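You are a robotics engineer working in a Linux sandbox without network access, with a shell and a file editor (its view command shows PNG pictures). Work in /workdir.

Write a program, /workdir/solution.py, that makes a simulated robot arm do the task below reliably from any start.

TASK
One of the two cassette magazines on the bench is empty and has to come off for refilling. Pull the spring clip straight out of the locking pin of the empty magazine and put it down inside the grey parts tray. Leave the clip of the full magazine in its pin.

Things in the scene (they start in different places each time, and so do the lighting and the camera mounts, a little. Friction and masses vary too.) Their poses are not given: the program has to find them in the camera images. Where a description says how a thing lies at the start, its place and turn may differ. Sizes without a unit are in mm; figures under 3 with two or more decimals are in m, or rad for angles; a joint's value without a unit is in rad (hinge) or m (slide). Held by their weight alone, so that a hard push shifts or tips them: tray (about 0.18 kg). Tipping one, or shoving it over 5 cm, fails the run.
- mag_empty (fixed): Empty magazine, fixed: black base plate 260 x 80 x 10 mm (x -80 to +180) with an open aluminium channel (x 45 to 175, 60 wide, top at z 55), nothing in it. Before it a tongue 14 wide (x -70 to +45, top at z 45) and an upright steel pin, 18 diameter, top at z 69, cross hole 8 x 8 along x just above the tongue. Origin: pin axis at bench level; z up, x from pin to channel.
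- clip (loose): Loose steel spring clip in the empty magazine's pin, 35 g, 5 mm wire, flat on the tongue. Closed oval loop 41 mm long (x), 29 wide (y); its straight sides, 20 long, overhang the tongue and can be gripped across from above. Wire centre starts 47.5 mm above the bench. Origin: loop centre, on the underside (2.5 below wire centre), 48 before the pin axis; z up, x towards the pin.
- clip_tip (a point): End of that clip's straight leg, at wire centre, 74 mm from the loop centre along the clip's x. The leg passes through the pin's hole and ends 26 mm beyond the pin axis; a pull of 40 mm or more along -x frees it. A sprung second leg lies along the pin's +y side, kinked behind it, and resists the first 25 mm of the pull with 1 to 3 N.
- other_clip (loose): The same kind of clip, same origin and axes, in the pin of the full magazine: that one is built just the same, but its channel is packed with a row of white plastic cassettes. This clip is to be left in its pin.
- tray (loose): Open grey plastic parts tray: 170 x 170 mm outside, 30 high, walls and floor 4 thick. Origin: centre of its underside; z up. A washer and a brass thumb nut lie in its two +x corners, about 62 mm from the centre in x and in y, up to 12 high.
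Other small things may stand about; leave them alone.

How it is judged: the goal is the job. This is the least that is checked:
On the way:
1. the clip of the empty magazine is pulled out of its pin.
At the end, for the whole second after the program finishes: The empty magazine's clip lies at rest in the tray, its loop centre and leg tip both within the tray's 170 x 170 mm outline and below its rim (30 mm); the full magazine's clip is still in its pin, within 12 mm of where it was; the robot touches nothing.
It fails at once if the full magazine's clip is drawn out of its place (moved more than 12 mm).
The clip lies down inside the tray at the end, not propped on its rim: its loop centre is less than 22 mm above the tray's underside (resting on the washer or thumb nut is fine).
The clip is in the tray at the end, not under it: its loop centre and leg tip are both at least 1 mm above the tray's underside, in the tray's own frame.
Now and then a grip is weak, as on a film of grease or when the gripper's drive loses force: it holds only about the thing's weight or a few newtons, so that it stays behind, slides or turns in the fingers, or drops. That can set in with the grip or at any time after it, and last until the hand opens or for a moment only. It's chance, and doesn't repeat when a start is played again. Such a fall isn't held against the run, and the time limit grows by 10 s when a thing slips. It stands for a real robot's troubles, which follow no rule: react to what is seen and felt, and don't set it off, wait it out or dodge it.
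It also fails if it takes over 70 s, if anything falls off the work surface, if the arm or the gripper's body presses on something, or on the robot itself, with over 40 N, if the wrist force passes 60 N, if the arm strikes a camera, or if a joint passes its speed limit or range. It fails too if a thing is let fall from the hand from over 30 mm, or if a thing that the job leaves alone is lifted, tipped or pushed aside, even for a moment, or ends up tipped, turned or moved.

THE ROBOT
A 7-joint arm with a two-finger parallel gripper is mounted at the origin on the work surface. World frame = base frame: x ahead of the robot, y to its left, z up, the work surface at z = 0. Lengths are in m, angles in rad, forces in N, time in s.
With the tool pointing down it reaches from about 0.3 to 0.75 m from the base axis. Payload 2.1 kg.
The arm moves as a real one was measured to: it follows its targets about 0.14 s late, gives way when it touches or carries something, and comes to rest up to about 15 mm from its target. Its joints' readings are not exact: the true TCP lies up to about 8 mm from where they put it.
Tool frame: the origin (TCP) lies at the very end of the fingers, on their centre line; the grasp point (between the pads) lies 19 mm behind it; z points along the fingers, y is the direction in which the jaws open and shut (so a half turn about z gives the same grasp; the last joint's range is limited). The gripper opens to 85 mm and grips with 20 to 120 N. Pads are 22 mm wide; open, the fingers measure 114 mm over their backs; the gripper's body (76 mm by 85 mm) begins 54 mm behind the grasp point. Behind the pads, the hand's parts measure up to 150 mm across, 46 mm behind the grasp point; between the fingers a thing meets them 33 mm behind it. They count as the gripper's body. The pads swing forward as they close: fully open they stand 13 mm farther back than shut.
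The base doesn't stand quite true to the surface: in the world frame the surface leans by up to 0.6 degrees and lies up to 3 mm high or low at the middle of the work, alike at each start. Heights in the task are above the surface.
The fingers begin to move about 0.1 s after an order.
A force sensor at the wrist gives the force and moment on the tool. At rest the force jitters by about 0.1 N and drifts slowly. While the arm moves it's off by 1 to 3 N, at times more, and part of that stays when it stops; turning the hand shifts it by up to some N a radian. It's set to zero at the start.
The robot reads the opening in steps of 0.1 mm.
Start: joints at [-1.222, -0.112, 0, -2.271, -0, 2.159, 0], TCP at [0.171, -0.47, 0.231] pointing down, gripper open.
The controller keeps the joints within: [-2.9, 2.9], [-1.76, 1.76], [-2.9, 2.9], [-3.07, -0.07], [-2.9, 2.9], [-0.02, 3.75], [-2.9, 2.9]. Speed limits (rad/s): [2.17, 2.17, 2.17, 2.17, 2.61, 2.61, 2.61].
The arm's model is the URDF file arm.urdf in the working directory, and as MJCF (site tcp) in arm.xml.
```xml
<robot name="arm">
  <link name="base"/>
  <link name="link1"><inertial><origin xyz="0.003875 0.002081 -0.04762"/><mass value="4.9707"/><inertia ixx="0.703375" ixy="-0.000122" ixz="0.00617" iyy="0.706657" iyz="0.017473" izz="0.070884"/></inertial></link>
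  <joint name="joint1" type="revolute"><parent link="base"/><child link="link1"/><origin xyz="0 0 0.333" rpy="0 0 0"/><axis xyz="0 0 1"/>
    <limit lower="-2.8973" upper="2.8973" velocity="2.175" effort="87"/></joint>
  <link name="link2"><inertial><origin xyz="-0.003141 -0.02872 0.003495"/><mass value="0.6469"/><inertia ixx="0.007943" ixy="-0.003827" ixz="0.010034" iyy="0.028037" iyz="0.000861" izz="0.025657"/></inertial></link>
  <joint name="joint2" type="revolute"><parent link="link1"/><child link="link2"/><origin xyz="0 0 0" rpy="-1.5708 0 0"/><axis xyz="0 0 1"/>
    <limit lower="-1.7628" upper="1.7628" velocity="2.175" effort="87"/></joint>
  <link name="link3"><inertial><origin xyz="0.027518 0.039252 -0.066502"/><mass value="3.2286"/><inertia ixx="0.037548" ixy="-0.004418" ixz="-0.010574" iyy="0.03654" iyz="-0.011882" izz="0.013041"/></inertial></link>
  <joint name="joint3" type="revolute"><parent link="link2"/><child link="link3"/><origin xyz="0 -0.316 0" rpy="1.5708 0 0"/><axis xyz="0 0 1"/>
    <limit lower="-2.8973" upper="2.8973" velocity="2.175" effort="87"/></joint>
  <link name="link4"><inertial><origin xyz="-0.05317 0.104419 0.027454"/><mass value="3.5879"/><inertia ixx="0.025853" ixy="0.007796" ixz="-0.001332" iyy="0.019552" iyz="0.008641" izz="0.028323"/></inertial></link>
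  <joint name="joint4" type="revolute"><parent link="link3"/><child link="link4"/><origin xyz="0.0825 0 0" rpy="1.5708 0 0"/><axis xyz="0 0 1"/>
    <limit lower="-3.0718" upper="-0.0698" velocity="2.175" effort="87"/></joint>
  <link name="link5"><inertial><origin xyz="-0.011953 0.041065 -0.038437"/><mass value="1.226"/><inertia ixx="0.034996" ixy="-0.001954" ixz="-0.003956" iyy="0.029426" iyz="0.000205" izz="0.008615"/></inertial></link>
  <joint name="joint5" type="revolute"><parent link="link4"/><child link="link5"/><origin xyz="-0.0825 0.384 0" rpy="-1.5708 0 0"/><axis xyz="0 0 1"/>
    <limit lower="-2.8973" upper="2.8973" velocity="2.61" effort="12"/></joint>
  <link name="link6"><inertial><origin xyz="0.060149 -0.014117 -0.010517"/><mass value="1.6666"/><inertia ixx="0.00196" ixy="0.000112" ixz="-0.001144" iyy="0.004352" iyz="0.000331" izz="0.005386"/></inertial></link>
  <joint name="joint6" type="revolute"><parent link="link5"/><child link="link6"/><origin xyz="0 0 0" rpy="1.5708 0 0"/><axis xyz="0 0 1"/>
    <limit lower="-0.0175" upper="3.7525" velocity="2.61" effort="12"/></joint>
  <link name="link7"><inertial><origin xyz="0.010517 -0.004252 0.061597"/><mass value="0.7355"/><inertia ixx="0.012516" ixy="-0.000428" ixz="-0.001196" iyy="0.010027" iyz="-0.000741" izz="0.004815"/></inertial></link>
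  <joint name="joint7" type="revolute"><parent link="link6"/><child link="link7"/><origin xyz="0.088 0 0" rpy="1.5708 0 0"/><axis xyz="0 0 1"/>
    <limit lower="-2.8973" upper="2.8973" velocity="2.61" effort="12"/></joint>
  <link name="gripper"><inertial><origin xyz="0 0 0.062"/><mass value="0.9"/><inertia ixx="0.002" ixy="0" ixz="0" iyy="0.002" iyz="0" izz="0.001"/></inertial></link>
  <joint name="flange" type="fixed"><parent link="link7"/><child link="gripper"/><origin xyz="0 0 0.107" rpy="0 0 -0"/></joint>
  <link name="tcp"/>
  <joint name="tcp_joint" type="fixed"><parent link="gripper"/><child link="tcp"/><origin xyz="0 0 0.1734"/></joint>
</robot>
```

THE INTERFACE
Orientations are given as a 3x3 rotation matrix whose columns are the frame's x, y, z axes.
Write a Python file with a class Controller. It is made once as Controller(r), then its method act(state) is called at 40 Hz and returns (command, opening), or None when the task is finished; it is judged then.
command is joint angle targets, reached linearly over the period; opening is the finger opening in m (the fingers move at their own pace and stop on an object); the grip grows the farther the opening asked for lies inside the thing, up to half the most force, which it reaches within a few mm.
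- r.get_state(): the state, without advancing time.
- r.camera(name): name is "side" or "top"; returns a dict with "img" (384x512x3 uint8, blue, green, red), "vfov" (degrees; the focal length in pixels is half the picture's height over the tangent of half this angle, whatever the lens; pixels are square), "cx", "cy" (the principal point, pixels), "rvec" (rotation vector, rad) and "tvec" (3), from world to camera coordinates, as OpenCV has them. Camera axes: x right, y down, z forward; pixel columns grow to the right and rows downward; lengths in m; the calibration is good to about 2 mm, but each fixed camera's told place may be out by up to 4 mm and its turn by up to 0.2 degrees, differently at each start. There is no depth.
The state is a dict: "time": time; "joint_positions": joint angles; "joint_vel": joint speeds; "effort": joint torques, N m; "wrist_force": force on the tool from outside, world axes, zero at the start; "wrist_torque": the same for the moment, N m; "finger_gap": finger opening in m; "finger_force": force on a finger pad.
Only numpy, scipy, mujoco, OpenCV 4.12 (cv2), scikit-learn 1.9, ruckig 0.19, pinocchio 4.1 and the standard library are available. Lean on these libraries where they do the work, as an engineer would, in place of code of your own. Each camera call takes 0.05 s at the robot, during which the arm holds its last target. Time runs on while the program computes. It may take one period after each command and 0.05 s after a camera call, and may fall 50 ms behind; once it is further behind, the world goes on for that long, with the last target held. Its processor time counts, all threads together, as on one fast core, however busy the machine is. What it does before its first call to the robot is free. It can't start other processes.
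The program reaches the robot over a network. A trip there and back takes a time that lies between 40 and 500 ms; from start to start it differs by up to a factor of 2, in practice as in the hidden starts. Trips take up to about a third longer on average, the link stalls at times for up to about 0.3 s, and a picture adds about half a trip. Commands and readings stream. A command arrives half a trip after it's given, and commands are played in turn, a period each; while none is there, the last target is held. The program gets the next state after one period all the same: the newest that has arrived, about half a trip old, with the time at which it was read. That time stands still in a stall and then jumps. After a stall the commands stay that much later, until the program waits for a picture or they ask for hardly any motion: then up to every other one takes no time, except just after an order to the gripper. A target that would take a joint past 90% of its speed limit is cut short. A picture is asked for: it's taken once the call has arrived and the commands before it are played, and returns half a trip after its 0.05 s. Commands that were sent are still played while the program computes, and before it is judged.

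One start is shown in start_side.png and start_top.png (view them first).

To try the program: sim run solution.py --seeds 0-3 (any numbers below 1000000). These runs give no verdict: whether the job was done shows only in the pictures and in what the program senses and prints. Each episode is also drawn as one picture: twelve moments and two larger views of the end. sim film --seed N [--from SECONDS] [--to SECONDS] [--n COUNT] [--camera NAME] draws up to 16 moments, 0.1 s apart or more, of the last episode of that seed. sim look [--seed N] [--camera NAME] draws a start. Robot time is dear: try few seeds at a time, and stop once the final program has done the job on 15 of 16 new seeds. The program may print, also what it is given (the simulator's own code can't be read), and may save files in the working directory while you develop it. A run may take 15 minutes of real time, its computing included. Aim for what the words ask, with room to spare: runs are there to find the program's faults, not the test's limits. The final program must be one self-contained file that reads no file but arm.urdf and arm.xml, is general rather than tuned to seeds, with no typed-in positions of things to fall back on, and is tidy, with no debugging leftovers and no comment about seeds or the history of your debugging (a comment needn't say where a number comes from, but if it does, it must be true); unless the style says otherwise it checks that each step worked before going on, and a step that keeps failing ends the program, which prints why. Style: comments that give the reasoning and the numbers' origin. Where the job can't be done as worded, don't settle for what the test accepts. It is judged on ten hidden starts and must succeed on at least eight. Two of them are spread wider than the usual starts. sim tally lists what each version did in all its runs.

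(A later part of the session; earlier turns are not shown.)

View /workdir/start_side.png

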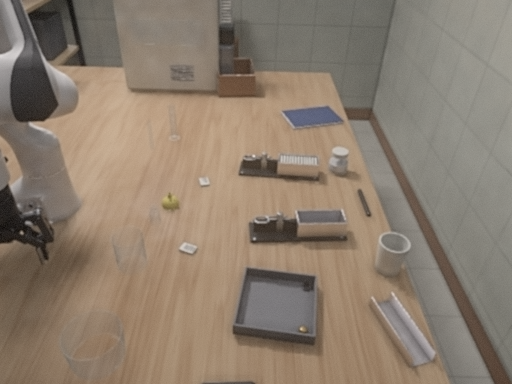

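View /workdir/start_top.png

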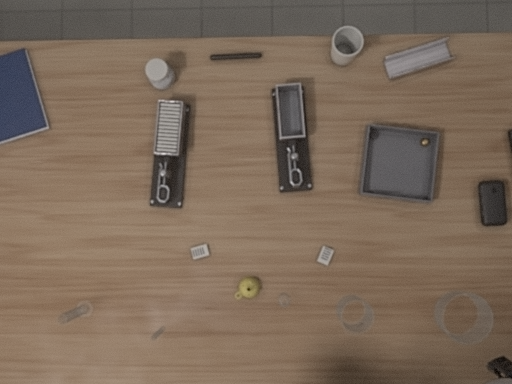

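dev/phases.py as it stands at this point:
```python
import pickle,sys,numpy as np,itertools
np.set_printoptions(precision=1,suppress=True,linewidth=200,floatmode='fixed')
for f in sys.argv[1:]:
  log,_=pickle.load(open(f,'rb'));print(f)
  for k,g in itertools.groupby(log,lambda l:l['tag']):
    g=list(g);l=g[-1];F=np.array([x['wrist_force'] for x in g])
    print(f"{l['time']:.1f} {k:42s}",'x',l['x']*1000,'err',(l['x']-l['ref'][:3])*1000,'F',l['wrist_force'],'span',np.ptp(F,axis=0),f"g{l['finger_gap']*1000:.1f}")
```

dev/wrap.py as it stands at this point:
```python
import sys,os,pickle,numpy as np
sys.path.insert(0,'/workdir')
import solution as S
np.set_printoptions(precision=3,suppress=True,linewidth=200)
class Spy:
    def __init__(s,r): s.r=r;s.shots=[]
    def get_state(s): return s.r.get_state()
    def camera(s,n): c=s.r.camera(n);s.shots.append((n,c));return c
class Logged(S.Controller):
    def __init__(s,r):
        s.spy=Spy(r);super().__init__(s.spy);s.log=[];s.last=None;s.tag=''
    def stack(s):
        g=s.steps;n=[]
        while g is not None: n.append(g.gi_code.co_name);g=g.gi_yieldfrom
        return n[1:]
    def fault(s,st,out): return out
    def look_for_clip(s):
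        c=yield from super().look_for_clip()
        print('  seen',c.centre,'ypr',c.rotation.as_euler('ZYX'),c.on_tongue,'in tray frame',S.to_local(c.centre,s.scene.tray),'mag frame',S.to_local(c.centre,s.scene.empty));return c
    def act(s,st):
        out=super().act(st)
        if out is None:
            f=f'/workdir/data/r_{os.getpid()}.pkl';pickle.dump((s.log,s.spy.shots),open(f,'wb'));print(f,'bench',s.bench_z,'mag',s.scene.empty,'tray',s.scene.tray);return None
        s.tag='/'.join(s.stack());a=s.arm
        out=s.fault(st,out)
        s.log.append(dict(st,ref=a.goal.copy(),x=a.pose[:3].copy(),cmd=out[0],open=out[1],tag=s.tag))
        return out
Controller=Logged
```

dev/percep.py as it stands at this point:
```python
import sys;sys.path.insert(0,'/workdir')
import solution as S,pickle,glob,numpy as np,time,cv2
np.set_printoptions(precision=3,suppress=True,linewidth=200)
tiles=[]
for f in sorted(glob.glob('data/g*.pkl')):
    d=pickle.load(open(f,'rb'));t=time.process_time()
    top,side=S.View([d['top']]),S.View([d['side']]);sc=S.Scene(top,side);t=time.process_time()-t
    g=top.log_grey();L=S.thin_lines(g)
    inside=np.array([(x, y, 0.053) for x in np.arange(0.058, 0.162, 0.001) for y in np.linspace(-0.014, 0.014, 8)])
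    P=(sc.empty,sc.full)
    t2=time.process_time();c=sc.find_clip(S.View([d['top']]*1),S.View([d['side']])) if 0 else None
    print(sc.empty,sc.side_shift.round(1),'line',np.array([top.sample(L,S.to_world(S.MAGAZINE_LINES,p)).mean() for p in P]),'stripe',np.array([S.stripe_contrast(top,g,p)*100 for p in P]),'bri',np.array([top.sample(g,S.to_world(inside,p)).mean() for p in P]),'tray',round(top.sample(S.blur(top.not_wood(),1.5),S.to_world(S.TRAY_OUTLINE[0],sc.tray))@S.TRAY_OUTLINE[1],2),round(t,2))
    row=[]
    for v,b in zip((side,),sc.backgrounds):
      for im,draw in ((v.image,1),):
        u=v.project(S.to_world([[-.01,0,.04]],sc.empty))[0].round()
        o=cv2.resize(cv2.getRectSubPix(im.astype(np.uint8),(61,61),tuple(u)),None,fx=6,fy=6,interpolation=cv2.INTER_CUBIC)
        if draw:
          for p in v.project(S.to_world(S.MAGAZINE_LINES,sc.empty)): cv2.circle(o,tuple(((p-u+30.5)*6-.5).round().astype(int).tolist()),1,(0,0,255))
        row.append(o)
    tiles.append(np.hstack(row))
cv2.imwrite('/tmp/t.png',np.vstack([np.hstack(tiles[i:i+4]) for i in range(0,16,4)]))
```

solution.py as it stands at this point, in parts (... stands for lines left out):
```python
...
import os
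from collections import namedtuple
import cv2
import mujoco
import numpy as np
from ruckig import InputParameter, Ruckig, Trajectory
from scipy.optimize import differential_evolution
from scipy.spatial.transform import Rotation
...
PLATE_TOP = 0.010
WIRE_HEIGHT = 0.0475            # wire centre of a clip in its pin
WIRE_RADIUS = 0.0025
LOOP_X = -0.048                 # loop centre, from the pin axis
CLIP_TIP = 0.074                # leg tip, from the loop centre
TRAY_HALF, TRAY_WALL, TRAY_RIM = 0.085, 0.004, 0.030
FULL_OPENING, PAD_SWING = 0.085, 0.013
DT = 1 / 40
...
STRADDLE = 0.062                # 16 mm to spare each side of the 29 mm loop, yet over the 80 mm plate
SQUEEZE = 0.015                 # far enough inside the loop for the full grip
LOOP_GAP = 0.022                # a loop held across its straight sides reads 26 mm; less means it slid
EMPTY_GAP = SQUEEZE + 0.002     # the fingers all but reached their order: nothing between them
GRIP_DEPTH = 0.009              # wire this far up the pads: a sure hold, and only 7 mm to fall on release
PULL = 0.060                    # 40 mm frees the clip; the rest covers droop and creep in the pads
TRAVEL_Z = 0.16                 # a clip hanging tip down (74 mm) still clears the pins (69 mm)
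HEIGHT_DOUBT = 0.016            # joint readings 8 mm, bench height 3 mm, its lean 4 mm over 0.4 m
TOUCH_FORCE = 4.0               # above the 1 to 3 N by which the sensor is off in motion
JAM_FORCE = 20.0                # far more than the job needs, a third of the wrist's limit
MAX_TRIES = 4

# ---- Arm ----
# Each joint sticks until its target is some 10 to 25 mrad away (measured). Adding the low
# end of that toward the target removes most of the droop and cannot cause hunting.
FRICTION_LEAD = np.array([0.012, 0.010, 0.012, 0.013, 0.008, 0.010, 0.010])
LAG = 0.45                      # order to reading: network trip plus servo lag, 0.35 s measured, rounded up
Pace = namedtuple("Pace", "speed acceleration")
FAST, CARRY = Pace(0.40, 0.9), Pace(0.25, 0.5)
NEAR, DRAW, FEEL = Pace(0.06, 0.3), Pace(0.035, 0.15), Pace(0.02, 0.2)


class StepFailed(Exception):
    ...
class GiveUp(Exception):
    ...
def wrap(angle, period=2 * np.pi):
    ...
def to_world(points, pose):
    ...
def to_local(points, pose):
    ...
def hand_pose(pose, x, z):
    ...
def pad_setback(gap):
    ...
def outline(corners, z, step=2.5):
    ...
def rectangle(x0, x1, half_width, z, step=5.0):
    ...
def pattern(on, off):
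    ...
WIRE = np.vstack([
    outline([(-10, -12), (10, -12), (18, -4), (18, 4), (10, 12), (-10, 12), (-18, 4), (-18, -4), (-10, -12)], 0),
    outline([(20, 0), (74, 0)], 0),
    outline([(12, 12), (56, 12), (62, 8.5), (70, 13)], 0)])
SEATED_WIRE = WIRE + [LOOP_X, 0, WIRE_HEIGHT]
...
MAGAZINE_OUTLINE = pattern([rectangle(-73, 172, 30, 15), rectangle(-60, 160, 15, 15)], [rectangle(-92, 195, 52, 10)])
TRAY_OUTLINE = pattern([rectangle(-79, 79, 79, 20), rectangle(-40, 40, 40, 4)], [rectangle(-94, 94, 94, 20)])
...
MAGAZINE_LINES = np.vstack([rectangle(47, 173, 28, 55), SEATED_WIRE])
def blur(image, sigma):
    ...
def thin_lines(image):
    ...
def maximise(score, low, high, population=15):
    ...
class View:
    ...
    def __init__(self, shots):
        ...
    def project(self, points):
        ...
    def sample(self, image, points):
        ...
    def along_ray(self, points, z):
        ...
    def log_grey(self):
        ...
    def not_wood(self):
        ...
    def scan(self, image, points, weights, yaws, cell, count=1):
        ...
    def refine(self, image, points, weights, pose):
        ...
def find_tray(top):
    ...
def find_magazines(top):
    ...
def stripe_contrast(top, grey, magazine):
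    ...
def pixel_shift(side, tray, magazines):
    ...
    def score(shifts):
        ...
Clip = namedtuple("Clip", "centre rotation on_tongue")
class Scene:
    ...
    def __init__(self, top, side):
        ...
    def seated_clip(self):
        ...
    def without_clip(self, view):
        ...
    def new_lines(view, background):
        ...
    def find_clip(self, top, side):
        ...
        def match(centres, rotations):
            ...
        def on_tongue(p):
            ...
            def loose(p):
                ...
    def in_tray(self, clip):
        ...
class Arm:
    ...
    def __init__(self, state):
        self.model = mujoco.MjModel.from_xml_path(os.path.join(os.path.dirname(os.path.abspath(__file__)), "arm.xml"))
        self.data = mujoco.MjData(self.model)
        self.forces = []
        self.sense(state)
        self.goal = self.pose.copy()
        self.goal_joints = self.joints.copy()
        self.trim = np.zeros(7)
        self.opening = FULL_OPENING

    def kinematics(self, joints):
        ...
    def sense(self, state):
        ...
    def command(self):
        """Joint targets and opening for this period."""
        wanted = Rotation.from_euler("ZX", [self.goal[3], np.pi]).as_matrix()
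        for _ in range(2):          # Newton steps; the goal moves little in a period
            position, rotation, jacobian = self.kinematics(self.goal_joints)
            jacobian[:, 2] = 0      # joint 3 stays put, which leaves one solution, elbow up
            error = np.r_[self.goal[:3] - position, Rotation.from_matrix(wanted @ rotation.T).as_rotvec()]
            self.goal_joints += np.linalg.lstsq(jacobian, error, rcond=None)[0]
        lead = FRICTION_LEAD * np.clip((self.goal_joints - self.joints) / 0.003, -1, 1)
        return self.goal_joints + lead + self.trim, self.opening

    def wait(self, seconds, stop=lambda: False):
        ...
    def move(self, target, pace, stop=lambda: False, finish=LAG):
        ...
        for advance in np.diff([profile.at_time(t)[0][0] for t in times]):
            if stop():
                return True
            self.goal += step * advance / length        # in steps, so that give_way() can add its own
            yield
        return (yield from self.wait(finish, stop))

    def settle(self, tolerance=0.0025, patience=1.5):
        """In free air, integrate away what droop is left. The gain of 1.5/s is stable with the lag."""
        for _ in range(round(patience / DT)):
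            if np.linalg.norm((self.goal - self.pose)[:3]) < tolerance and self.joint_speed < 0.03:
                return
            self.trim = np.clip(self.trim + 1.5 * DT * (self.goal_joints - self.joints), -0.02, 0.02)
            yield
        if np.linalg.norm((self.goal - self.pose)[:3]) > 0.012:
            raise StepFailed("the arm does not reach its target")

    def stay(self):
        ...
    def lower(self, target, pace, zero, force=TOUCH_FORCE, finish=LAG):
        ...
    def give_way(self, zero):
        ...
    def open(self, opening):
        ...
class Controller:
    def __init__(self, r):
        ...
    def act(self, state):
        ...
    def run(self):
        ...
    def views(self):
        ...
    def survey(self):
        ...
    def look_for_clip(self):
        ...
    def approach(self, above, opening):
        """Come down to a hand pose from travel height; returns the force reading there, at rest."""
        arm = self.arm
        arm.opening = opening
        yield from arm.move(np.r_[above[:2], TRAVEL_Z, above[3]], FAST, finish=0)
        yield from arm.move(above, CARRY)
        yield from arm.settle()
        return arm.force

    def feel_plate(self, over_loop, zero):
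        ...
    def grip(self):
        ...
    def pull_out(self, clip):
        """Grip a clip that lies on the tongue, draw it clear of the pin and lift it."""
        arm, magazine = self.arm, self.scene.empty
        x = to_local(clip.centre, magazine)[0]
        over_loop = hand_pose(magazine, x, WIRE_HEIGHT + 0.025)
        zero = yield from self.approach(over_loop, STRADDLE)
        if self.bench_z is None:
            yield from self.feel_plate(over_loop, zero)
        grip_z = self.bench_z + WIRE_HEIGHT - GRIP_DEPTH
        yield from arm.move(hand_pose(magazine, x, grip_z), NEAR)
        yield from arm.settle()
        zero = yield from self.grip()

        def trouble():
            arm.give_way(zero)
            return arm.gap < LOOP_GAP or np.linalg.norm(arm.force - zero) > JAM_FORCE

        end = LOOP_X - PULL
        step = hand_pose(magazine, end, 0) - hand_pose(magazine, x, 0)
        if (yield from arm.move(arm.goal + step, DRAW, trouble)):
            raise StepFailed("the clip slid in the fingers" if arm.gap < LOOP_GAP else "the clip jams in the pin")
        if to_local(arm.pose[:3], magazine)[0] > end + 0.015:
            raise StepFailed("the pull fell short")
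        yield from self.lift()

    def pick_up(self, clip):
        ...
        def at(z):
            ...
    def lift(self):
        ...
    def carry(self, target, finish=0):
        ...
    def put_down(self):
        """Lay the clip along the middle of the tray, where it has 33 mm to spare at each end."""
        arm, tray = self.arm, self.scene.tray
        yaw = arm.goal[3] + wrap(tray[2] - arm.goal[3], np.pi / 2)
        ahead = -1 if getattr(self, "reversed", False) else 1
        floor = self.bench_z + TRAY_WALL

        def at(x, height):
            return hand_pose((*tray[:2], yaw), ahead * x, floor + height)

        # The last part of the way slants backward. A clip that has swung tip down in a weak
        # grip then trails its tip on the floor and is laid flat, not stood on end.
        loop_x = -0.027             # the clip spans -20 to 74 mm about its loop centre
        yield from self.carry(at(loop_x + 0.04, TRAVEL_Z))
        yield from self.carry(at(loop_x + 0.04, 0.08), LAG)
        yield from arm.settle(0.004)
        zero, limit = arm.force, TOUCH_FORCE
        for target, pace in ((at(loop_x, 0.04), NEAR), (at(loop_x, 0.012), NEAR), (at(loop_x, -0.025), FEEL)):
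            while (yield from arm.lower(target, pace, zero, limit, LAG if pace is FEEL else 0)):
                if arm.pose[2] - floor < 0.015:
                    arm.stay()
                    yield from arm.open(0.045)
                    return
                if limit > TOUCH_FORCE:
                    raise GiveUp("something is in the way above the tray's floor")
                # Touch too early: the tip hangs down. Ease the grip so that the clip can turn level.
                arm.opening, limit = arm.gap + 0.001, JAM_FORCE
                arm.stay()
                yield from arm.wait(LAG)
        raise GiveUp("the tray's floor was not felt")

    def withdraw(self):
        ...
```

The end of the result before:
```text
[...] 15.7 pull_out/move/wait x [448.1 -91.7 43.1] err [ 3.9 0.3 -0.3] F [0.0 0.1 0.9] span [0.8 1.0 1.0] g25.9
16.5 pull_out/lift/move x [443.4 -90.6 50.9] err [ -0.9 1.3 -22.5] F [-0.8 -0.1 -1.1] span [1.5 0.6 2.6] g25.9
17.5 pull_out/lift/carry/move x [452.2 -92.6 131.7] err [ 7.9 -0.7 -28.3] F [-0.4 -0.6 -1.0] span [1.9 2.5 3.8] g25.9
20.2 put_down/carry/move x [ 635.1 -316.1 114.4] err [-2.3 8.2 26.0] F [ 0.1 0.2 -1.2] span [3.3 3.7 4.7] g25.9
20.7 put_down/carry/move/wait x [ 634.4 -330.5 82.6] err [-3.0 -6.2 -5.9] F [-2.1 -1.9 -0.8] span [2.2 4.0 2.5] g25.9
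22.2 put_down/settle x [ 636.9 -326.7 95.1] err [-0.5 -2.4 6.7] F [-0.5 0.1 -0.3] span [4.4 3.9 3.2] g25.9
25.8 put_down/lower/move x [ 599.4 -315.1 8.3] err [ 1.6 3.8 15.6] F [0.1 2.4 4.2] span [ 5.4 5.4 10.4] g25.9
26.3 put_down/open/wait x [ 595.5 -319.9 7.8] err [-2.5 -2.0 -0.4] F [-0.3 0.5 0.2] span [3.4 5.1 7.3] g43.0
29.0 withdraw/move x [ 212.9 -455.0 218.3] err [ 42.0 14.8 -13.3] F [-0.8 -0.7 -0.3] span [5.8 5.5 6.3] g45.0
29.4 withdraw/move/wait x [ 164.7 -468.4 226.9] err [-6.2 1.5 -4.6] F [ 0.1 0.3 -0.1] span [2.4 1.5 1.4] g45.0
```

```bash
cd /workdir; python - <<'E'
import pickle,numpy as np
np.set_printoptions(precision=0,suppress=True,linewidth=200,floatmode='fixed')
log,_=pickle.load(open('data/r_4274.pkl','rb'))
for a,b in ((4.2,8.9),(20.2,22.3)):
  L=[l for l in log if a<l['time']<b];q0=L[0]['cmd']
  for l in L[::3]: print(f"{l['time']:.2f}",'cmd',(l['cmd']-q0)*1000,'q',(l['joint_positions']-q0)*1000,'err',(l['x']-l['ref'][:3])*1000)
E
```

View /workdir/pics/film_20_2.png

```text
4.23 cmd [0. 0. 0. 0. 0. 0. 0.] q [ 10. -54. -15. -21.   0. -61.  14.] err [-8.  1. 15.]
4.30 cmd [  0.  -0. -14.  -0.   0.   0.  -0.] q [ 10. -31. -12. -23.   0. -40.  14.] err [-8.  3.  5.]
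4.38 cmd [  0.  -6. -23.  -0.   0.   0.  -0.] q [ 10. -11.  -9. -23.   0. -22.  14.] err [-8.  4. -4.]
4.45 cmd [ -0. -20. -24.  -0.  -0. -15.   0.] q [ 10.   1.  -8. -23.   0.  -8.  14.] err [-7.  4. -9.]
4.53 cmd [ -0. -20. -24.  -0.  -0. -20.   0.] q [ 10.   4.  -8. -19.   0.   2.  14.] err [-3.  4. -9.]
4.61 cmd [ -0. -20. -24. -15.  -0. -20.   0.] q [ 10.   4.  -9. -13.   0.   3.  14.] err [ 1.  3. -6.]
4.67 cmd [ -0. -21. -11. -26.  -0. -21.  -0.] q [ 10.   4. -12.  -8.   0.   3.  14.] err [ 3.  0. -4.]
4.75 cmd [ -0. -23.   0. -27.  -0. -23.  -1.] q [ 10.   4. -19.  -2.   0.   4.  14.] err [ 5. -4. -2.]
4.83 cmd [ -1. -24.   2. -29.  -0. -24.  -1.] q [ 10.   3. -25.   2.   0.   3.  14.] err [ 7. -8.  0.]
4.91 cmd [ -1. -26.   3. -31.  -0. -25.  -2.] q [ 10.   2. -28.   3.   0.   0.  14.] err [ 7. -9.  0.]
4.97 cmd [ -1. -27.   5. -32.  -0. -23.  -2.] q [ 10.   2. -27.   1.   0.  -8.  14.] err [ 4. -8. -1.]
5.05 cmd [ -1. -28.   7. -33.  -0.  -6.  -0.] q [ 10.   2. -23.  -3.   0. -13.  12.] err [ 1. -5. -3.]
5.13 cmd [ -1. -30.   5. -34.  -0.  -5.  -1.] q [ 10.   2. -14.  -7.   0. -14.  12.] err [-1. -0. -4.]
5.20 cmd [ -2. -31. -17. -35.  -0.  -5.  -1.] q [ 10.   2.  -9.  -8.   0. -15.  12.] err [-2.  3. -5.]
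5.28 cmd [ -2. -32. -18. -35.  -0.  -4.  -1.] q [ 10.   2.  -5. -10.   0. -16.  12.] err [-2.  5. -6.]
5.35 cmd [ -2. -34. -19. -36.  -0.  -4.  -1.] q [ 10.   2.  -3. -10.   0. -15.  12.] err [-2.  6. -6.]
5.42 cmd [ -2. -35. -20. -36.  -0.  -3.  -2.] q [ 10.   2.  -3. -10.   0. -14.  12.] err [-1.  7. -5.]
5.50 cmd [ -2. -37. -21. -36.  -0.  -6.  -2.] q [ 10.   2.  -4. -10.   0. -12.  12.] err [-1.  6. -5.]
5.58 cmd [ -3. -38. -14. -37.  -0.  -8.  -2.] q [ 10.   2. -11. -10.   0. -11.  12.] err [-1.  2. -5.]
5.65 cmd [ -3. -39.   3. -37.  -0. -10.  -2.] q [ 10.   1. -18. -10.   0. -11.  12.] err [-2. -2. -4.]
5.72 cmd [ -3. -40.   4. -37.   0. -12.  -3.] q [ 10.  -0. -22. -10.   0. -10.  12.] err [-2. -4. -4.]
5.80 cmd [ -3. -40.   6. -38.  -0. -12.  -3.] q [ 10.  -2. -24. -10.   0. -10.  12.] err [-2. -6. -3.]
5.88 cmd [ -4. -40.   7. -38.  -0. -12.  -3.] q [ 10.  -3. -25. -10.   0. -10.  12.] err [-1. -6. -3.]
5.95 cmd [ -4. -40.   9. -38.  -0. -12.   1.] q [ 10.  -3. -22. -10.   0. -10.  11.] err [-1. -5. -2.]
6.03 cmd [ -4. -40.   9. -39.  -0. -12.   1.] q [ 10.  -4. -15. -10.   0. -10.  11.] err [-0. -1. -2.]
6.10 cmd [ -4. -40. -15. -39.  -0. -12.   1.] q [ 10.  -4.  -9. -10.   0. -10.  11.] err [ 1.  3. -2.]
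6.18 cmd [ -4. -40. -15. -39.  -0. -12.   1.] q [ 10.  -4.  -5. -10.   0. -10.  11.] err [ 1.  5. -2.]
6.25 cmd [ -4. -38. -15. -39.  -0.  -4.   1.] q [ 10.  -5.  -3. -10.   0. -10.  11.] err [ 1.  6. -1.]
6.33 cmd [ -4. -19. -15. -40.  -0.   5.   1.] q [ 10.  -4.  -3. -10.   0. -10.  11.] err [1. 6. 1.]
6.40 cmd [ -4.  -5. -15. -40.  -0.  14.   1.] q [ 10.  -4.  -4. -10.   0. -10.  11.] err [1. 5. 5.]
6.47 cmd [ -4.   6. -10. -41.  -0.  25.   1.] q [ 10.  -5. -10. -11.   0. -10.  11.] err [0. 2. 9.]
6.56 cmd [ -3.  16.   9. -41.  -0.  35.   1.] q [  9.  -4. -17. -11.   0. -10.  11.] err [-1. -2. 14.]
6.62 cmd [ -2.  27.   9. -41.  -0.  46.   1.] q [  9.  -4. -21. -11.   0. -10.  11.] err [-1. -4. 18.]
6.70 cmd [ -1.  37.   9. -23.  -0.  56.   1.] q [  9.  -4. -22. -16.   0. -10.  11.] err [-4. -4. 21.]
6.78 cmd [ -1.  48.   9. -15.  -0.  67.   1.] q [  9.  -4. -22. -23.   0.  -6.  11.] err [-7. -4. 23.]
6.86 cmd [ -1.  59.   9. -14.  -0.  77.   1.] q [  9.   1. -18. -30.   0.   4.  11.] err [-9. -1. 23.]
6.93 cmd [ -1.  70. -10. -14.  -0.  88.   1.] q [  9.   8. -10. -34.   0.  15.  11.] err [-9.  3. 24.]
7.00 cmd [ -1.  81. -15. -13.  -0.  98.   1.] q [  9.  16.  -4. -35.   0.  27.  11.] err [-8.  7. 25.]
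7.08 cmd [ -1.  92. -15. -12.  -0. 108.   2.] q [  9.  24.   0. -35.   0.  45.  11.] err [-4.  8. 27.]
7.15 cmd [ -1. 101. -15. -11.  -0. 116.   1.] q [  9.  31.   1. -33.   0.  59.  11.] err [-2.  9. 29.]
7.23 cmd [ -1. 106. -15. -10.  -0. 121.   1.] q [  9.  39.   1. -33.   0.  70.  11.] err [-1.  8. 28.]
7.30 cmd [ -1. 107. -15. -10.  -0. 122.   1.] q [  9.  46.  -5. -33.   0.  79.  11.] err [-1.  5. 25.]
7.38 cmd [ -1. 107.  -1. -10.  -0. 122.   1.] q [  9.  56. -12. -33.   0.  89.  11.] err [-2.  1. 21.]
7.45 cmd [ -1. 108.   9. -10.  -0. 123.   1.] q [  9.  67. -18. -32.   0.  99.  11.] err [-2. -2. 17.]
7.53 cmd [ -1. 111.   9. -10.  -0. 125.   1.] q [  9.  77. -20. -31.   0. 108.  11.] err [-3. -3. 14.]
7.60 cmd [ -1. 114.   9.  -9.  -0. 128.   1.] q [  9.  86. -20. -30.   0. 115.  11.] err [-3. -4. 12.]
7.67 cmd [ -1. 118.   9.  -9.  -0. 131.   1.] q [  9.  93. -19. -28.   0. 118.  11.] err [-3. -3. 11.]
7.76 cmd [ -1. 122.   3.  -9.  -0. 135.   1.] q [  9.  97. -14. -26.   0. 119.  11.] err [-2. -0. 11.]
7.83 cmd [ -1. 126. -15.  -8.  -0. 138.   2.] q [  9.  98.  -7. -25.   0. 119.  11.] err [-1.  4. 13.]
7.90 cmd [ -1. 130. -15.  -8.  -0. 141.   1.] q [  9.  98.  -1. -25.   0. 120.  11.] err [ 0.  7. 14.]
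7.97 cmd [ -1. 133. -15.  -7.  -0. 145.   2.] q [  9.  99.   1. -25.   0. 121.  11.] err [ 1.  8. 16.]
8.05 cmd [ -1. 137. -15.  -6.  -0. 148.   2.] q [  9. 100.   1. -25.   0. 124.  11.] err [ 1.  8. 16.]
8.12 cmd [ -1. 141. -15.  -6.  -0. 151.   2.] q [  9. 103.  -1. -25.   0. 127.  11.] err [ 1.  7. 17.]
8.20 cmd [ -1. 145. -15.  -5.  -0. 155.   2.] q [  9. 107.  -9. -25.   0. 130.  11.] err [-0.  2. 17.]
8.28 cmd [ -1. 149.   9.  -5.  -0. 158.   1.] q [  9. 111. -16. -24.   0. 134.  11.] err [-1. -1. 16.]
8.35 cmd [ -1. 153.   9.  -4.  -0. 161.   1.] q [  9. 115. -19. -24.   0. 138.  11.] err [-2. -3. 16.]
8.43 cmd [ -1. 156.   9.  -3.  -0. 164.   2.] q [  9. 119. -20. -24.   0. 141.  11.] err [-2. -4. 16.]
8.50 cmd [ -1. 160.   9.  -3.  -0. 168.   1.] q [  9. 123. -20. -23.   0. 145.  11.] err [-2. -4. 16.]
8.58 cmd [ -1. 164.   9.  -2.  -0. 171.   2.] q [  9. 128. -17. -22.   0. 148.  11.] err [-2. -2. 16.]
8.65 cmd [ -1. 168.  -8.  -1.  -0. 174.   1.] q [  9. 131. -11. -22.   0. 151.  11.] err [-1.  2. 16.]
8.72 cmd [ -1. 172. -15.  -1.  -0. 177.   2.] q [  9. 135.  -4. -21.   0. 154.  11.] err [ 0.  6. 16.]
8.81 cmd [ -1. 176. -15.  -0.  -0. 180.   2.] q [  9. 139.   1. -20.   0. 158.  11.] err [ 0.  8. 16.]
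8.88 cmd [ -1. 179. -15.   0.  -0. 182.   2.] q [  9. 141.   1. -20.   0. 160.  11.] err [ 1.  8. 16.]
20.21 cmd [0. 0. 0. 0. 0. 0. 0.] q [ 27. -51.  10.  25.   0. -75.  -4.] err [-0. 10. 35.]
20.27 cmd [-0.  0. 19. 26.  0.  0.  0.] q [ 26. -32.   3.  16.   0. -53.  -4.] err [-4.  6. 21.]
20.35 cmd [-0.  0. 24. 26.  0.  0.  0.] q [ 23. -13.  -5.  11.   0. -32.  -4.] err [-8. -0.  6.]
20.43 cmd [22.  0. 24. 26.  0.  0.  0.] q [ 17.   2.  -8.   9.   0. -17.  -4.] err [-11.  -6.  -4.]
20.50 cmd [ 24. -20.  24.  26.   0.  -2.   0.] q [11. 11. -9.  9.  0. -9. -4.] err [-13. -10. -10.]
20.57 cmd [ 24. -20.  24.  26.   0. -20.   0.] q [ 9. 14. -9.  9.  0. -2. -4.] err [-13. -11. -11.]
20.65 cmd [ 24. -20.  24.  26.   0. -20.   0.] q [ 9. 13. -3. 14.  0.  4. -4.] err [ -7. -10.  -8.]
20.73 cmd [ 24. -20.  -0.   8.  -0. -20.   0.] q [10. 13.  9. 22.  0.  4. -4.] err [-0. -3. -4.]
20.80 cmd [ 25. -21.  -1.  -1.   0. -22.   1.] q [14. 11. 17. 27.  0.  5. -4.] err [ 6.  3. -0.]
20.88 cmd [  2. -12.  -3.  -2.   0. -23.   1.] q [22.  5. 21. 30.  0.  4. -4.] err [12.  9.  5.]
20.95 cmd [  0.  -1.  -5.  -3.   0. -24.   1.] q [28. -1. 22. 31.  0. -1. -4.] err [15. 13.  9.]
21.02 cmd [ -1.   0.  -7.  -4.  -0. -20.   2.] q [30. -4. 21. 31.  0. -5. -4.] err [15. 14. 11.]
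21.11 cmd [-2.  1. -8. -5. -0. -4.  2.] q [ 29.  -5.  13.  28.   0. -14.  -4.] err [ 9. 11. 10.]
21.18 cmd [-3.  2. 10. -1. -0. -3.  2.] q [ 29.  -5.   3.  23.   0. -17.  -4.] err [3. 5. 7.]
21.25 cmd [-4.  3. 17. 21.  0. -1.  2.] q [ 24.  -4.  -7.  14.   0. -20.  -4.] err [-6. -2.  2.]
21.33 cmd [20.  4. 18. 23. -0.  0.  3.] q [ 15.   1. -13.   6.   0. -20.  -4.] err [-15.  -9.  -5.]
21.40 cmd [21. -5. 20. 24.  0.  2.  3.] q [ 10.   5. -15.   3.   0. -19.  -4.] err [-19. -13.  -8.]
21.48 cmd [ 22. -16.  23.  26.  -0.   3.   3.] q [  6.   8. -15.   3.   0. -15.  -4.] err [-20. -15. -11.]
21.56 cmd [ 24. -16.  24.  28.  -0. -10.   3.] q [  6.   9. -10.   4.   0.  -6.  -4.] err [-16. -14. -10.]
21.62 cmd [ 25. -17.  25.  30.  -0. -17.   4.] q [ 6.  9. -1.  7.  0. -0. -4.] err [-10.  -9.  -8.]
21.71 cmd [ 26. -17.   1.  31.  -0. -18.   4.] q [11.  9. 11. 14.  0.  3. -4.] err [-2. -0. -5.]
21.77 cmd [ 19. -18.   0.  23.  -0. -20.   4.] q [18.  8. 16. 20.  0.  5. -4.] err [ 5.  6. -1.]
21.86 cmd [  2.  -6.  -2.   5.  -0. -21.   5.] q [25.  4. 19. 27.  0.  6. -4.] err [12. 11.  4.]
21.93 cmd [  1.   3.  -3.   4.  -0. -22.   5.] q [29.  0. 21. 29.  0.  4. -4.] err [15. 13.  8.]
22.00 cmd [ -0.   3.  -5.   3.  -0. -23.   5.] q [30. -3. 20. 30.  0.  2. -4.] err [16. 13. 11.]
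22.08 cmd [ -1.   4.  -6.   2.  -0. -24.   5.] q [30. -5. 11. 30.  0. -1. -4.] err [13.  8. 12.]
22.15 cmd [-2.  6. 18.  1. -0. -5.  5.] q [28. -5.  2. 28.  0. -9. -4.] err [ 6.  2. 10.]
22.23 cmd [-3.  6. 18. 16. -0. -4.  5.] q [ 22.  -3.  -7.  20.   0. -17.  -4.] err [-4. -4.  5.]
```

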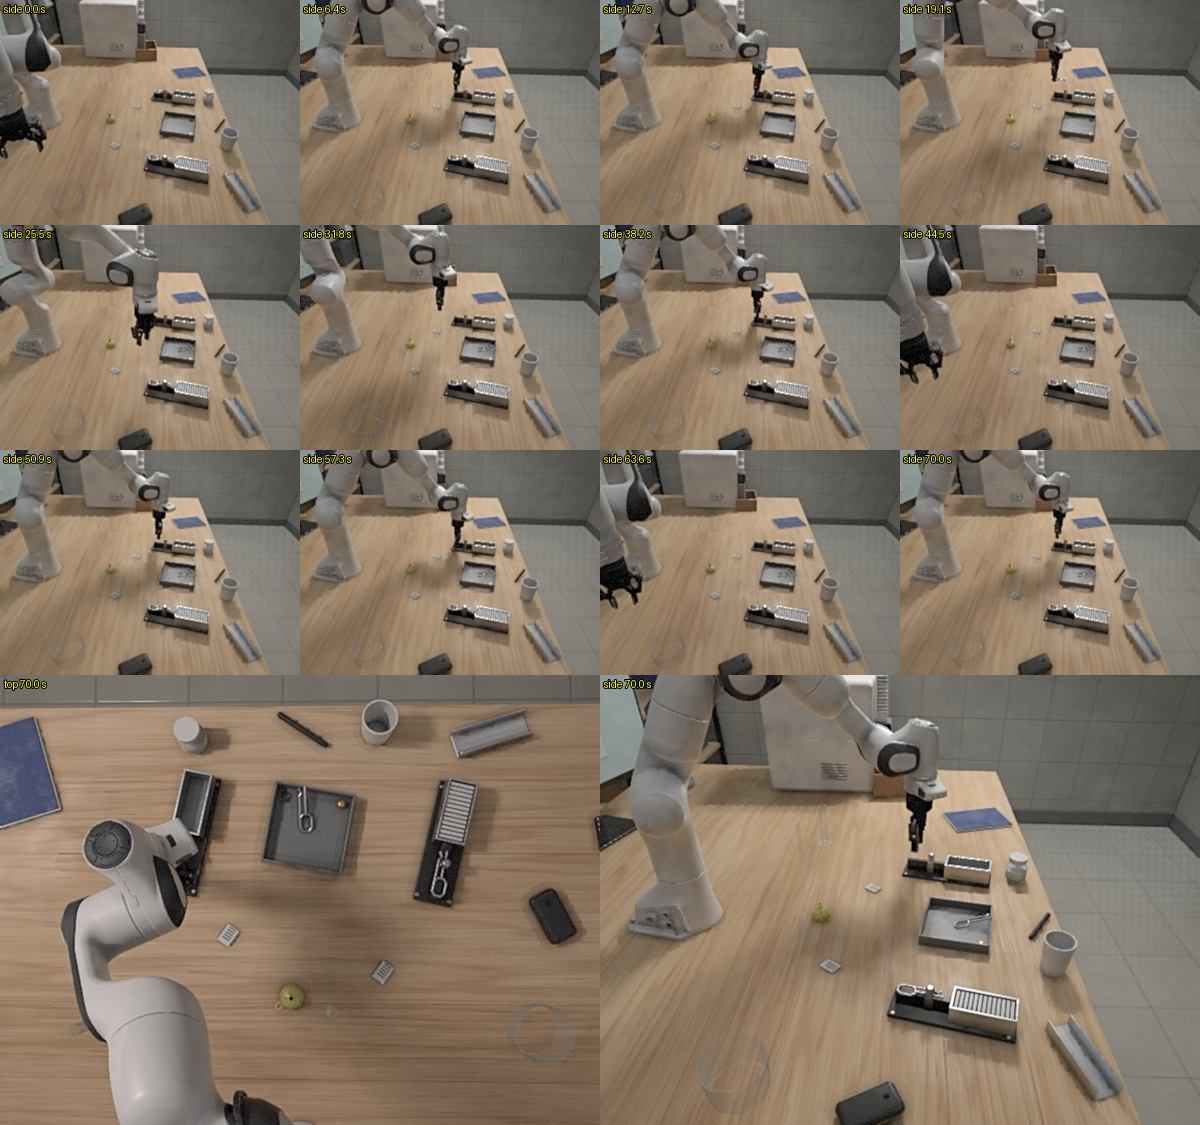

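```bash
cd /workdir; python - <<'E'
s=open('solution.py').read()
def rep(a,b):
    global s
    assert s.count(a)==1,a
    s=s.replace(a,b)
rep('''# Each joint sticks until its target is some 10 to 25 mrad away (measured). Adding the low
# end of that toward the target removes most of the droop and cannot cause hunting.
FRICTION_LEAD = np.array([0.012, 0.010, 0.012, 0.013, 0.008, 0.010, 0.010])
''','''# Friction keeps a moving joint some 10 to 15 mrad behind its target (measured), so targets
# lead by most of that. The lead follows the plan, not the readings: with this lag it would hunt.
FRICTION_LEAD = 0.008
''')
rep('''        self.trim = np.zeros(7)
''','''        self.lead = np.zeros(7)
        self.trim = np.zeros(7)
''')
rep('''        for _ in range(2):          # Newton''','''        before = self.goal_joints.copy()
        for _ in range(2):          # Newton''')
rep('''        lead = FRICTION_LEAD * np.clip((self.goal_joints - self.joints) / 0.003, -1, 1)
        return self.goal_joints + lead + self.trim, self.opening''','''        # The lead changes sides over 4 mrad of planned travel.
        self.lead = np.clip(self.lead + 4 * (self.goal_joints - before), -FRICTION_LEAD, FRICTION_LEAD)
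        return self.goal_joints + self.lead + self.trim, self.opening''')
a=s.index("    def settle(");b=s.index("    def stay(")
s=s[:a]+'''    def settle(self, tolerance=0.003):
        """In free air, integrate away what droop is left. Returns whether the hand got near enough."""
        for tick in range(round(3 / DT)):
            error = (self.goal - self.pose)[:3]
            # Friction makes the last mm slow to win, so the tolerance widens by half of itself each second.
            if np.linalg.norm(error) < tolerance * (1 + 0.5 * tick * DT) and self.joint_speed < 0.03:
                return True
            # 1.5/s leaves a wide margin against the lag. The correction keeps the tool's orientation.
            correction = np.linalg.pinv(self.kinematics(self.joints)[2])[:, :3] @ error
            self.trim = np.clip(self.trim + 1.5 * DT * correction, -0.025, 0.025)
            yield
        return False

'''+s[b:]
rep('''        yield from arm.move(above, CARRY)
        yield from arm.settle()
''','''        yield from arm.move(above, CARRY)
        if not (yield from arm.settle()):
            raise StepFailed("the hand does not come to rest above the clip")
''')
rep('''NEAR)
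        yield from arm.settle()
''','''NEAR)
        if not (yield from arm.settle()):
            raise StepFailed("the hand does not come to rest at the loop")
''')
rep("        yield from arm.settle(0.004)\n","        yield from arm.settle(0.005)        # a miss here is no reason to stop: the tray leaves 33 mm\n")
open('solution.py','w').write(s)
w=open('dev/wrap.py').read()
w=w.replace("        if out is None:","        if st['time']>68 and not hasattr(s,'dumped'): s.dumped=1;pickle.dump((s.log,s.spy.shots),open(f'/workdir/data/r_{os.getpid()}.pkl','wb'));print(os.getpid())\n        if out is None:")
open('dev/wrap.py','w').write(w)
E
cat > dev/clipview.py <<'E'
import sys;sys.path.insert(0,'/workdir')
import solution as S,pickle,glob,numpy as np,time,cv2
np.set_printoptions(precision=3,suppress=True,linewidth=200)
rows=[]
for f in sys.argv[1:]:
    log,shots=pickle.load(open(f,'rb'));sh=[c for n,c in shots]
    V=lambda i:(S.View(sh[i:i+2]),S.View([sh[i+2]]))
    sc=S.Scene(*V(0))
    for i in range(3,len(sh),3):
        vs=V(i);t=time.process_time();c=sc.find_clip(*vs);t=time.process_time()-t
        if c is None: print(f,i,None);continue
        print(f,i,c.centre,c.rotation.as_euler('ZYX'),c.on_tongue,sc.in_tray(c),round(t,2))
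        W=c.centre+c.rotation.apply(S.WIRE);row=[]
        for v,b in zip(vs,sc.backgrounds):
            u=v.project(W.mean(0)).round();E=sc.new_lines(v,b)
            cut=lambda im:cv2.resize(cv2.getRectSubPix(im.astype(np.uint8),(75,61),tuple(u)),None,fx=4,fy=4,interpolation=cv2.INTER_CUBIC)
            o=cut(np.clip(v.image*1.3,0,255));e=cv2.cvtColor(cut(np.clip(E*400+80,0,255)),cv2.COLOR_GRAY2BGR)
            for p in v.project(W): cv2.circle(e,tuple(((p-u+[37.5,30.5])*4-.5).round().astype(int).tolist()),1,(0,0,255))
            row+=[o,e]
        v=vs[0];u=v.project(sc.seated_clip().centre).round();E=sc.new_lines(v,sc.backgrounds[0]);row.append(cv2.cvtColor(cut(np.clip(E*400+80,0,255)),cv2.COLOR_GRAY2BGR))
        rows.append(np.hstack(row))
cv2.imwrite('/tmp/t.png',np.vstack(rows))
E
sim run dev/wrap.py --seeds 2,4;  python dev/phases.py $(ls -t data/r_*.pkl|head -2) | tr -s ' ' | head -70; python dev/clipview.py data/r_*.pkl
```

View /tmp/t.png

```text
seed 2: ran (35.09 s, 1.58 s of it while the program computed)
  peaks (forces smoothed over 0.04 s; joint_speed as a share of its limit): {'wrist_N': 5.88, 'joint_speed': 0.48}
  printed:
      seen [ 0.677 -0.006  0.013] ypr [-0.018  0.01   0.462] False in tray frame [-0.006  0.007  0.013] mag frame [ 0.107 -0.238  0.013]
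    Done: the clip is seen lying in the tray.
    /workdir/data/r_7725.pkl bench 0.006311955350502503 mag [ 0.621  0.249 -0.208] tray [ 0.682 -0.014 -0.181]
seed 4: ran (49.25 s, 2.56 s of it while the program computed)
  peaks (forces smoothed over 0.04 s; joint_speed as a share of its limit): {'wrist_N': 7.69, 'joint_speed': 0.51}
  printed:
      seen [0.553 0.343 0.048] ypr [-0.178  0.     0.   ] True in tray frame [-0.189  0.318  0.048] mag frame [-0.045  0.005  0.048]
    Try failed: the fingers shut on nothing.
      seen [0.684 0.008 0.007] ypr [ 0.109  0.079 -0.062] False in tray frame [-0.014  0.004  0.007] mag frame [ 0.154 -0.294  0.007]
    Done: the clip is seen lying in the tray.
    /workdir/data/r_7726.pkl bench 0.0063260032200206165 mag [ 0.596  0.328 -0.214] tray [ 0.698  0.002 -0.135]
seed 2 drawn, picture: /workdir/pics/film_22_2.png
seed 4 drawn, picture: /workdir/pics/film_22_4.png
2 run
data/r_7726.pkl
4.9 pull_out/approach/move x [542.8 340.4 86.7] err [-6.1 2.2 14.2] F [ 1.8 -0.3 -0.6] span [5.3 5.2 5.4] g62.0
5.3 pull_out/approach/move/wait x [542.4 340.3 60.3] err [ -6.5 2.1 -12.2] F [ 1.3 -0.6 -0.0] span [1.2 1.2 2.0] g62.0
7.0 pull_out/approach/settle x [553.4 341.0 73.7] err [4.5 2.8 1.2] F [ 1.5 -0.8 0.1] span [1.1 0.9 1.0] g62.0
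9.8 pull_out/feel_plate/lower/move x [548.3 337.7 9.5] err [-0.6 -0.4 20.2] F [ 0.1 -1.7 4.7] span [2.2 2.3 5.3] g62.0
11.1 pull_out/move x [549.9 338.5 41.4] err [ 1.0 0.4 -3.4] F [1.0 0.1 0.5] span [4.9 4.4 7.2] g62.0
11.5 pull_out/move/wait x [550.2 338.7 52.8] err [1.3 0.5 7.9] F [ 1.2 -0.5 -0.3] span [0.6 0.7 1.1] g62.0
12.9 pull_out/settle x [546.3 336.4 48.8] err [-2.5 -1.8 4.0] F [ 1.3 -0.6 0.2] span [0.7 0.7 0.6] g62.0
14.0 pull_out/grip x [545.8 338.1 46.5] err [-3.1 -0.2 1.1] F [ 0.3 -0.0 3.9] span [2.2 4.5 5.0] g26.3
16.1 pull_out/move x [521.6 343.5 45.7] err [31.6 -6.5 -1.8] F [ 6.8 -4.4 1.1] span [9.8 5.1 4.1] g26.2
16.6 pull_out/move/wait x [499.2 352.1 44.4] err [ 9.2 2.4 -3.3] F [ 1.1 -0.9 1.5] span [6.6 5.4 3.5] g26.2
17.4 pull_out/lift/move x [497.2 350.7 56.9] err [ 7.2 1.0 -20.8] F [ 1.4 -0.7 -0.0] span [1.1 1.3 2.4] g26.2
18.3 pull_out/lift/carry/move x [498.4 351.6 135.0] err [ 8.4 1.9 -25.0] F [ 1.0 -1.0 -0.7] span [1.8 2.0 2.5] g26.2
21.6 put_down/carry/move x [707.8 -11.3 99.8] err [ -2.8 -11.8 9.4] F [-0.5 -1.0 -0.5] span [3.5 3.0 3.2] g26.2
22.0 put_down/carry/move/wait x [707.7 -11.4 75.5] err [ -2.9 -11.9 -14.8] F [ 1.2 -0.4 -0.2] span [1.6 1.2 1.9] g26.2
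22.9 put_down/settle x [711.9 -3.3 84.0] err [ 1.3 -3.8 -6.3] F [ 1.7 -0.6 -0.8] span [1.1 1.0 1.0] g26.2
27.1 put_down/lower/move x [675.9 15.1 9.3] err [ 4.9 9.2 23.9] F [-0.0 -0.4 3.5] span [ 4.1 2.0 12.4] g26.2
27.5 put_down/open/wait x [683.9 21.5 19.6] err [ 8.0 6.4 10.3] F [ 1.6 -0.7 0.5] span [3.0 0.9 7.9] g40.8
30.8 withdraw/move x [ 193.8 -440.4 240.6] err [22.9 29.5 9.1] F [-1.6 -0.9 1.7] span [5.2 5.9 6.3] g45.0
31.3 withdraw/move/wait x [ 172.2 -465.6 241.6] err [ 1.3 4.3 10.1] F [ 0.1 -0.3 -0.0] span [2.2 1.4 1.6] g45.0
37.2 pull_out/approach/move x [546.2 347.3 102.6] err [-5.9 9.8 30.1] F [ 0.9 -0.7 -0.8] span [5.1 5.9 4.7] g62.0
37.6 pull_out/approach/move/wait x [546.4 347.5 75.9] err [-5.7 10.0 3.4] F [ 1.3 -0.6 -0.2] span [1.7 1.4 2.4] g62.0
38.6 pull_out/approach/settle x [551.3 340.2 76.0] err [-0.8 2.7 3.5] F [ 1.5 -0.7 0.1] span [0.8 0.7 0.8] g62.0
39.4 pull_out/move x [552.0 338.1 60.4] err [-0.1 0.6 15.6] F [ 0.7 -0.7 0.7] span [0.8 1.0 1.1] g62.0
39.8 pull_out/move/wait x [551.7 337.9 46.6] err [-0.4 0.4 1.8] F [ 1.2 -0.5 0.1] span [1.2 0.9 1.8] g62.0
41.0 pull_out/grip x [552.9 343.0 47.2] err [0.7 5.0 2.4] F [ 2.0 2.3 -0.6] span [2.0 6.1 2.6] g15.0
41.5 withdraw/open/wait x [555.4 343.6 50.7] err [2.5 0.6 3.5] F [ 1.6 -0.7 0.2] span [0.8 3.8 1.7] g40.7
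45.1 withdraw/move x [ 177.7 -429.0 240.1] err [ 6.8 40.9 8.5] F [-0.7 -0.6 0.1] span [6.1 5.6 5.0] g45.0
45.6 withdraw/move/wait x [ 164.1 -470.3 235.6] err [-6.8 -0.4 4.1] F [0.2 0.4 0.0] span [1.3 2.1 2.3] g45.0
data/r_7725.pkl
5.1 pull_out/approach/move x [569.2 262.3 102.3] err [-5.3 3.3 29.8] F [ 0.1 -0.6 -0.6] span [5.3 4.9 4.7] g62.0
5.6 pull_out/approach/move/wait x [568.0 261.9 60.5] err [ -6.5 2.9 -12.0] F [-0.1 0.8 0.2] span [1.4 1.7 2.2] g62.0
7.5 pull_out/approach/settle x [579.8 260.9 74.6] err [5.3 1.9 2.1] F [0.2 0.6 0.2] span [1.2 1.4 1.4] g62.0
10.2 pull_out/feel_plate/lower/move x [570.3 256.7 9.4] err [-4.2 -2.3 17.5] F [-2.2 -0.5 8.1] span [3.2 1.5 9.1] g62.0
11.5 pull_out/move x [571.2 257.0 30.0] err [ -3.3 -2.0 -14.9] F [-0.3 0.6 0.2] span [4.5 2.8 6.2] g62.0
11.9 pull_out/move/wait x [572.0 257.4 48.0] err [-2.5 -1.6 3.2] F [0.1 0.5 0.0] span [0.9 0.7 1.4] g62.0
12.9 pull_out/settle x [571.8 257.3 47.9] err [-2.7 -1.7 3.1] F [ 0.1 0.6 -0.0] span [0.4 0.4 0.5] g62.0
14.0 pull_out/grip x [572.5 257.6 48.5] err [-2.0 -1.4 3.7] F [ 0.2 1.0 -0.2] span [1.8 0.7 3.6] g26.2
16.1 pull_out/move x [537.6 266.6 47.8] err [21.8 -4.5 2.0] F [0.1 0.6 1.8] span [2.2 3.6 3.9] g26.2
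16.6 pull_out/move/wait x [526.5 272.4 47.3] err [10.7 1.2 1.5] F [0.6 0.5 1.3] span [0.8 0.8 1.1] g26.2
17.4 pull_out/lift/move x [523.6 270.9 53.8] err [ 7.8 -0.3 -22.0] F [-0.1 1.7 -0.6] span [1.0 1.3 2.7] g26.2
18.4 pull_out/lift/carry/move x [524.8 271.5 127.2] err [ 9.0 0.3 -32.8] F [ 1.3 0.0 -0.1] span [1.8 1.5 2.9] g26.2
21.3 put_down/carry/move x [691.6 -27.6 120.3] err [ -3.1 -11.8 30.0] F [-0.4 2.2 -0.6] span [3.2 3.7 3.9] g26.2
21.8 put_down/carry/move/wait x [691.3 -27.8 81.3] err [ -3.4 -11.9 -9.0] F [-0.1 0.4 -0.4] span [1.4 1.4 2.1] g26.2
22.7 put_down/settle x [694.4 -20.2 84.2] err [-0.3 -4.3 -6.1] F [-0.1 0.6 -0.1] span [0.5 0.7 0.9] g26.2
26.8 put_down/lower/move x [664.4 1.3 9.2] err [ 9.0 10.0 23.8] F [0.2 0.5 0.7] span [5.4 1.7 8.1] g26.2
27.3 put_down/open/wait x [673.7 7.6 19.5] err [ 9.3 6.2 10.4] F [ 0.6 1.2 -0.5] span [3.0 1.7 7.3] g39.5
30.5 withdraw/move x [ 216.8 -427.3 237.9] err [45.9 42.6 6.4] F [-1.6 -0.3 -0.6] span [4.7 5.6 6.0] g45.0
31.0 withdraw/move/wait x [ 173.0 -469.2 244.4] err [ 2.0 0.6 12.9] F [-0.3 -0.4 -0.0] span [3.0 2.1 1.9] g45.0
data/r_4274.pkl 3 [ 0.598 -0.335  0.009] [-0.072 -0.01  -0.052] False True 1.38
data/r_7725.pkl 3 [ 0.677 -0.006  0.013] [-0.018  0.01   0.462] False True 1.34
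data/r_7726.pkl 3 [0.553 0.343 0.048] [-0.178  0.     0.   ] True False 1.33
data/r_7726.pkl 6 [0.684 0.008 0.007] [ 0.109  0.079 -0.062] False True 1.41
```

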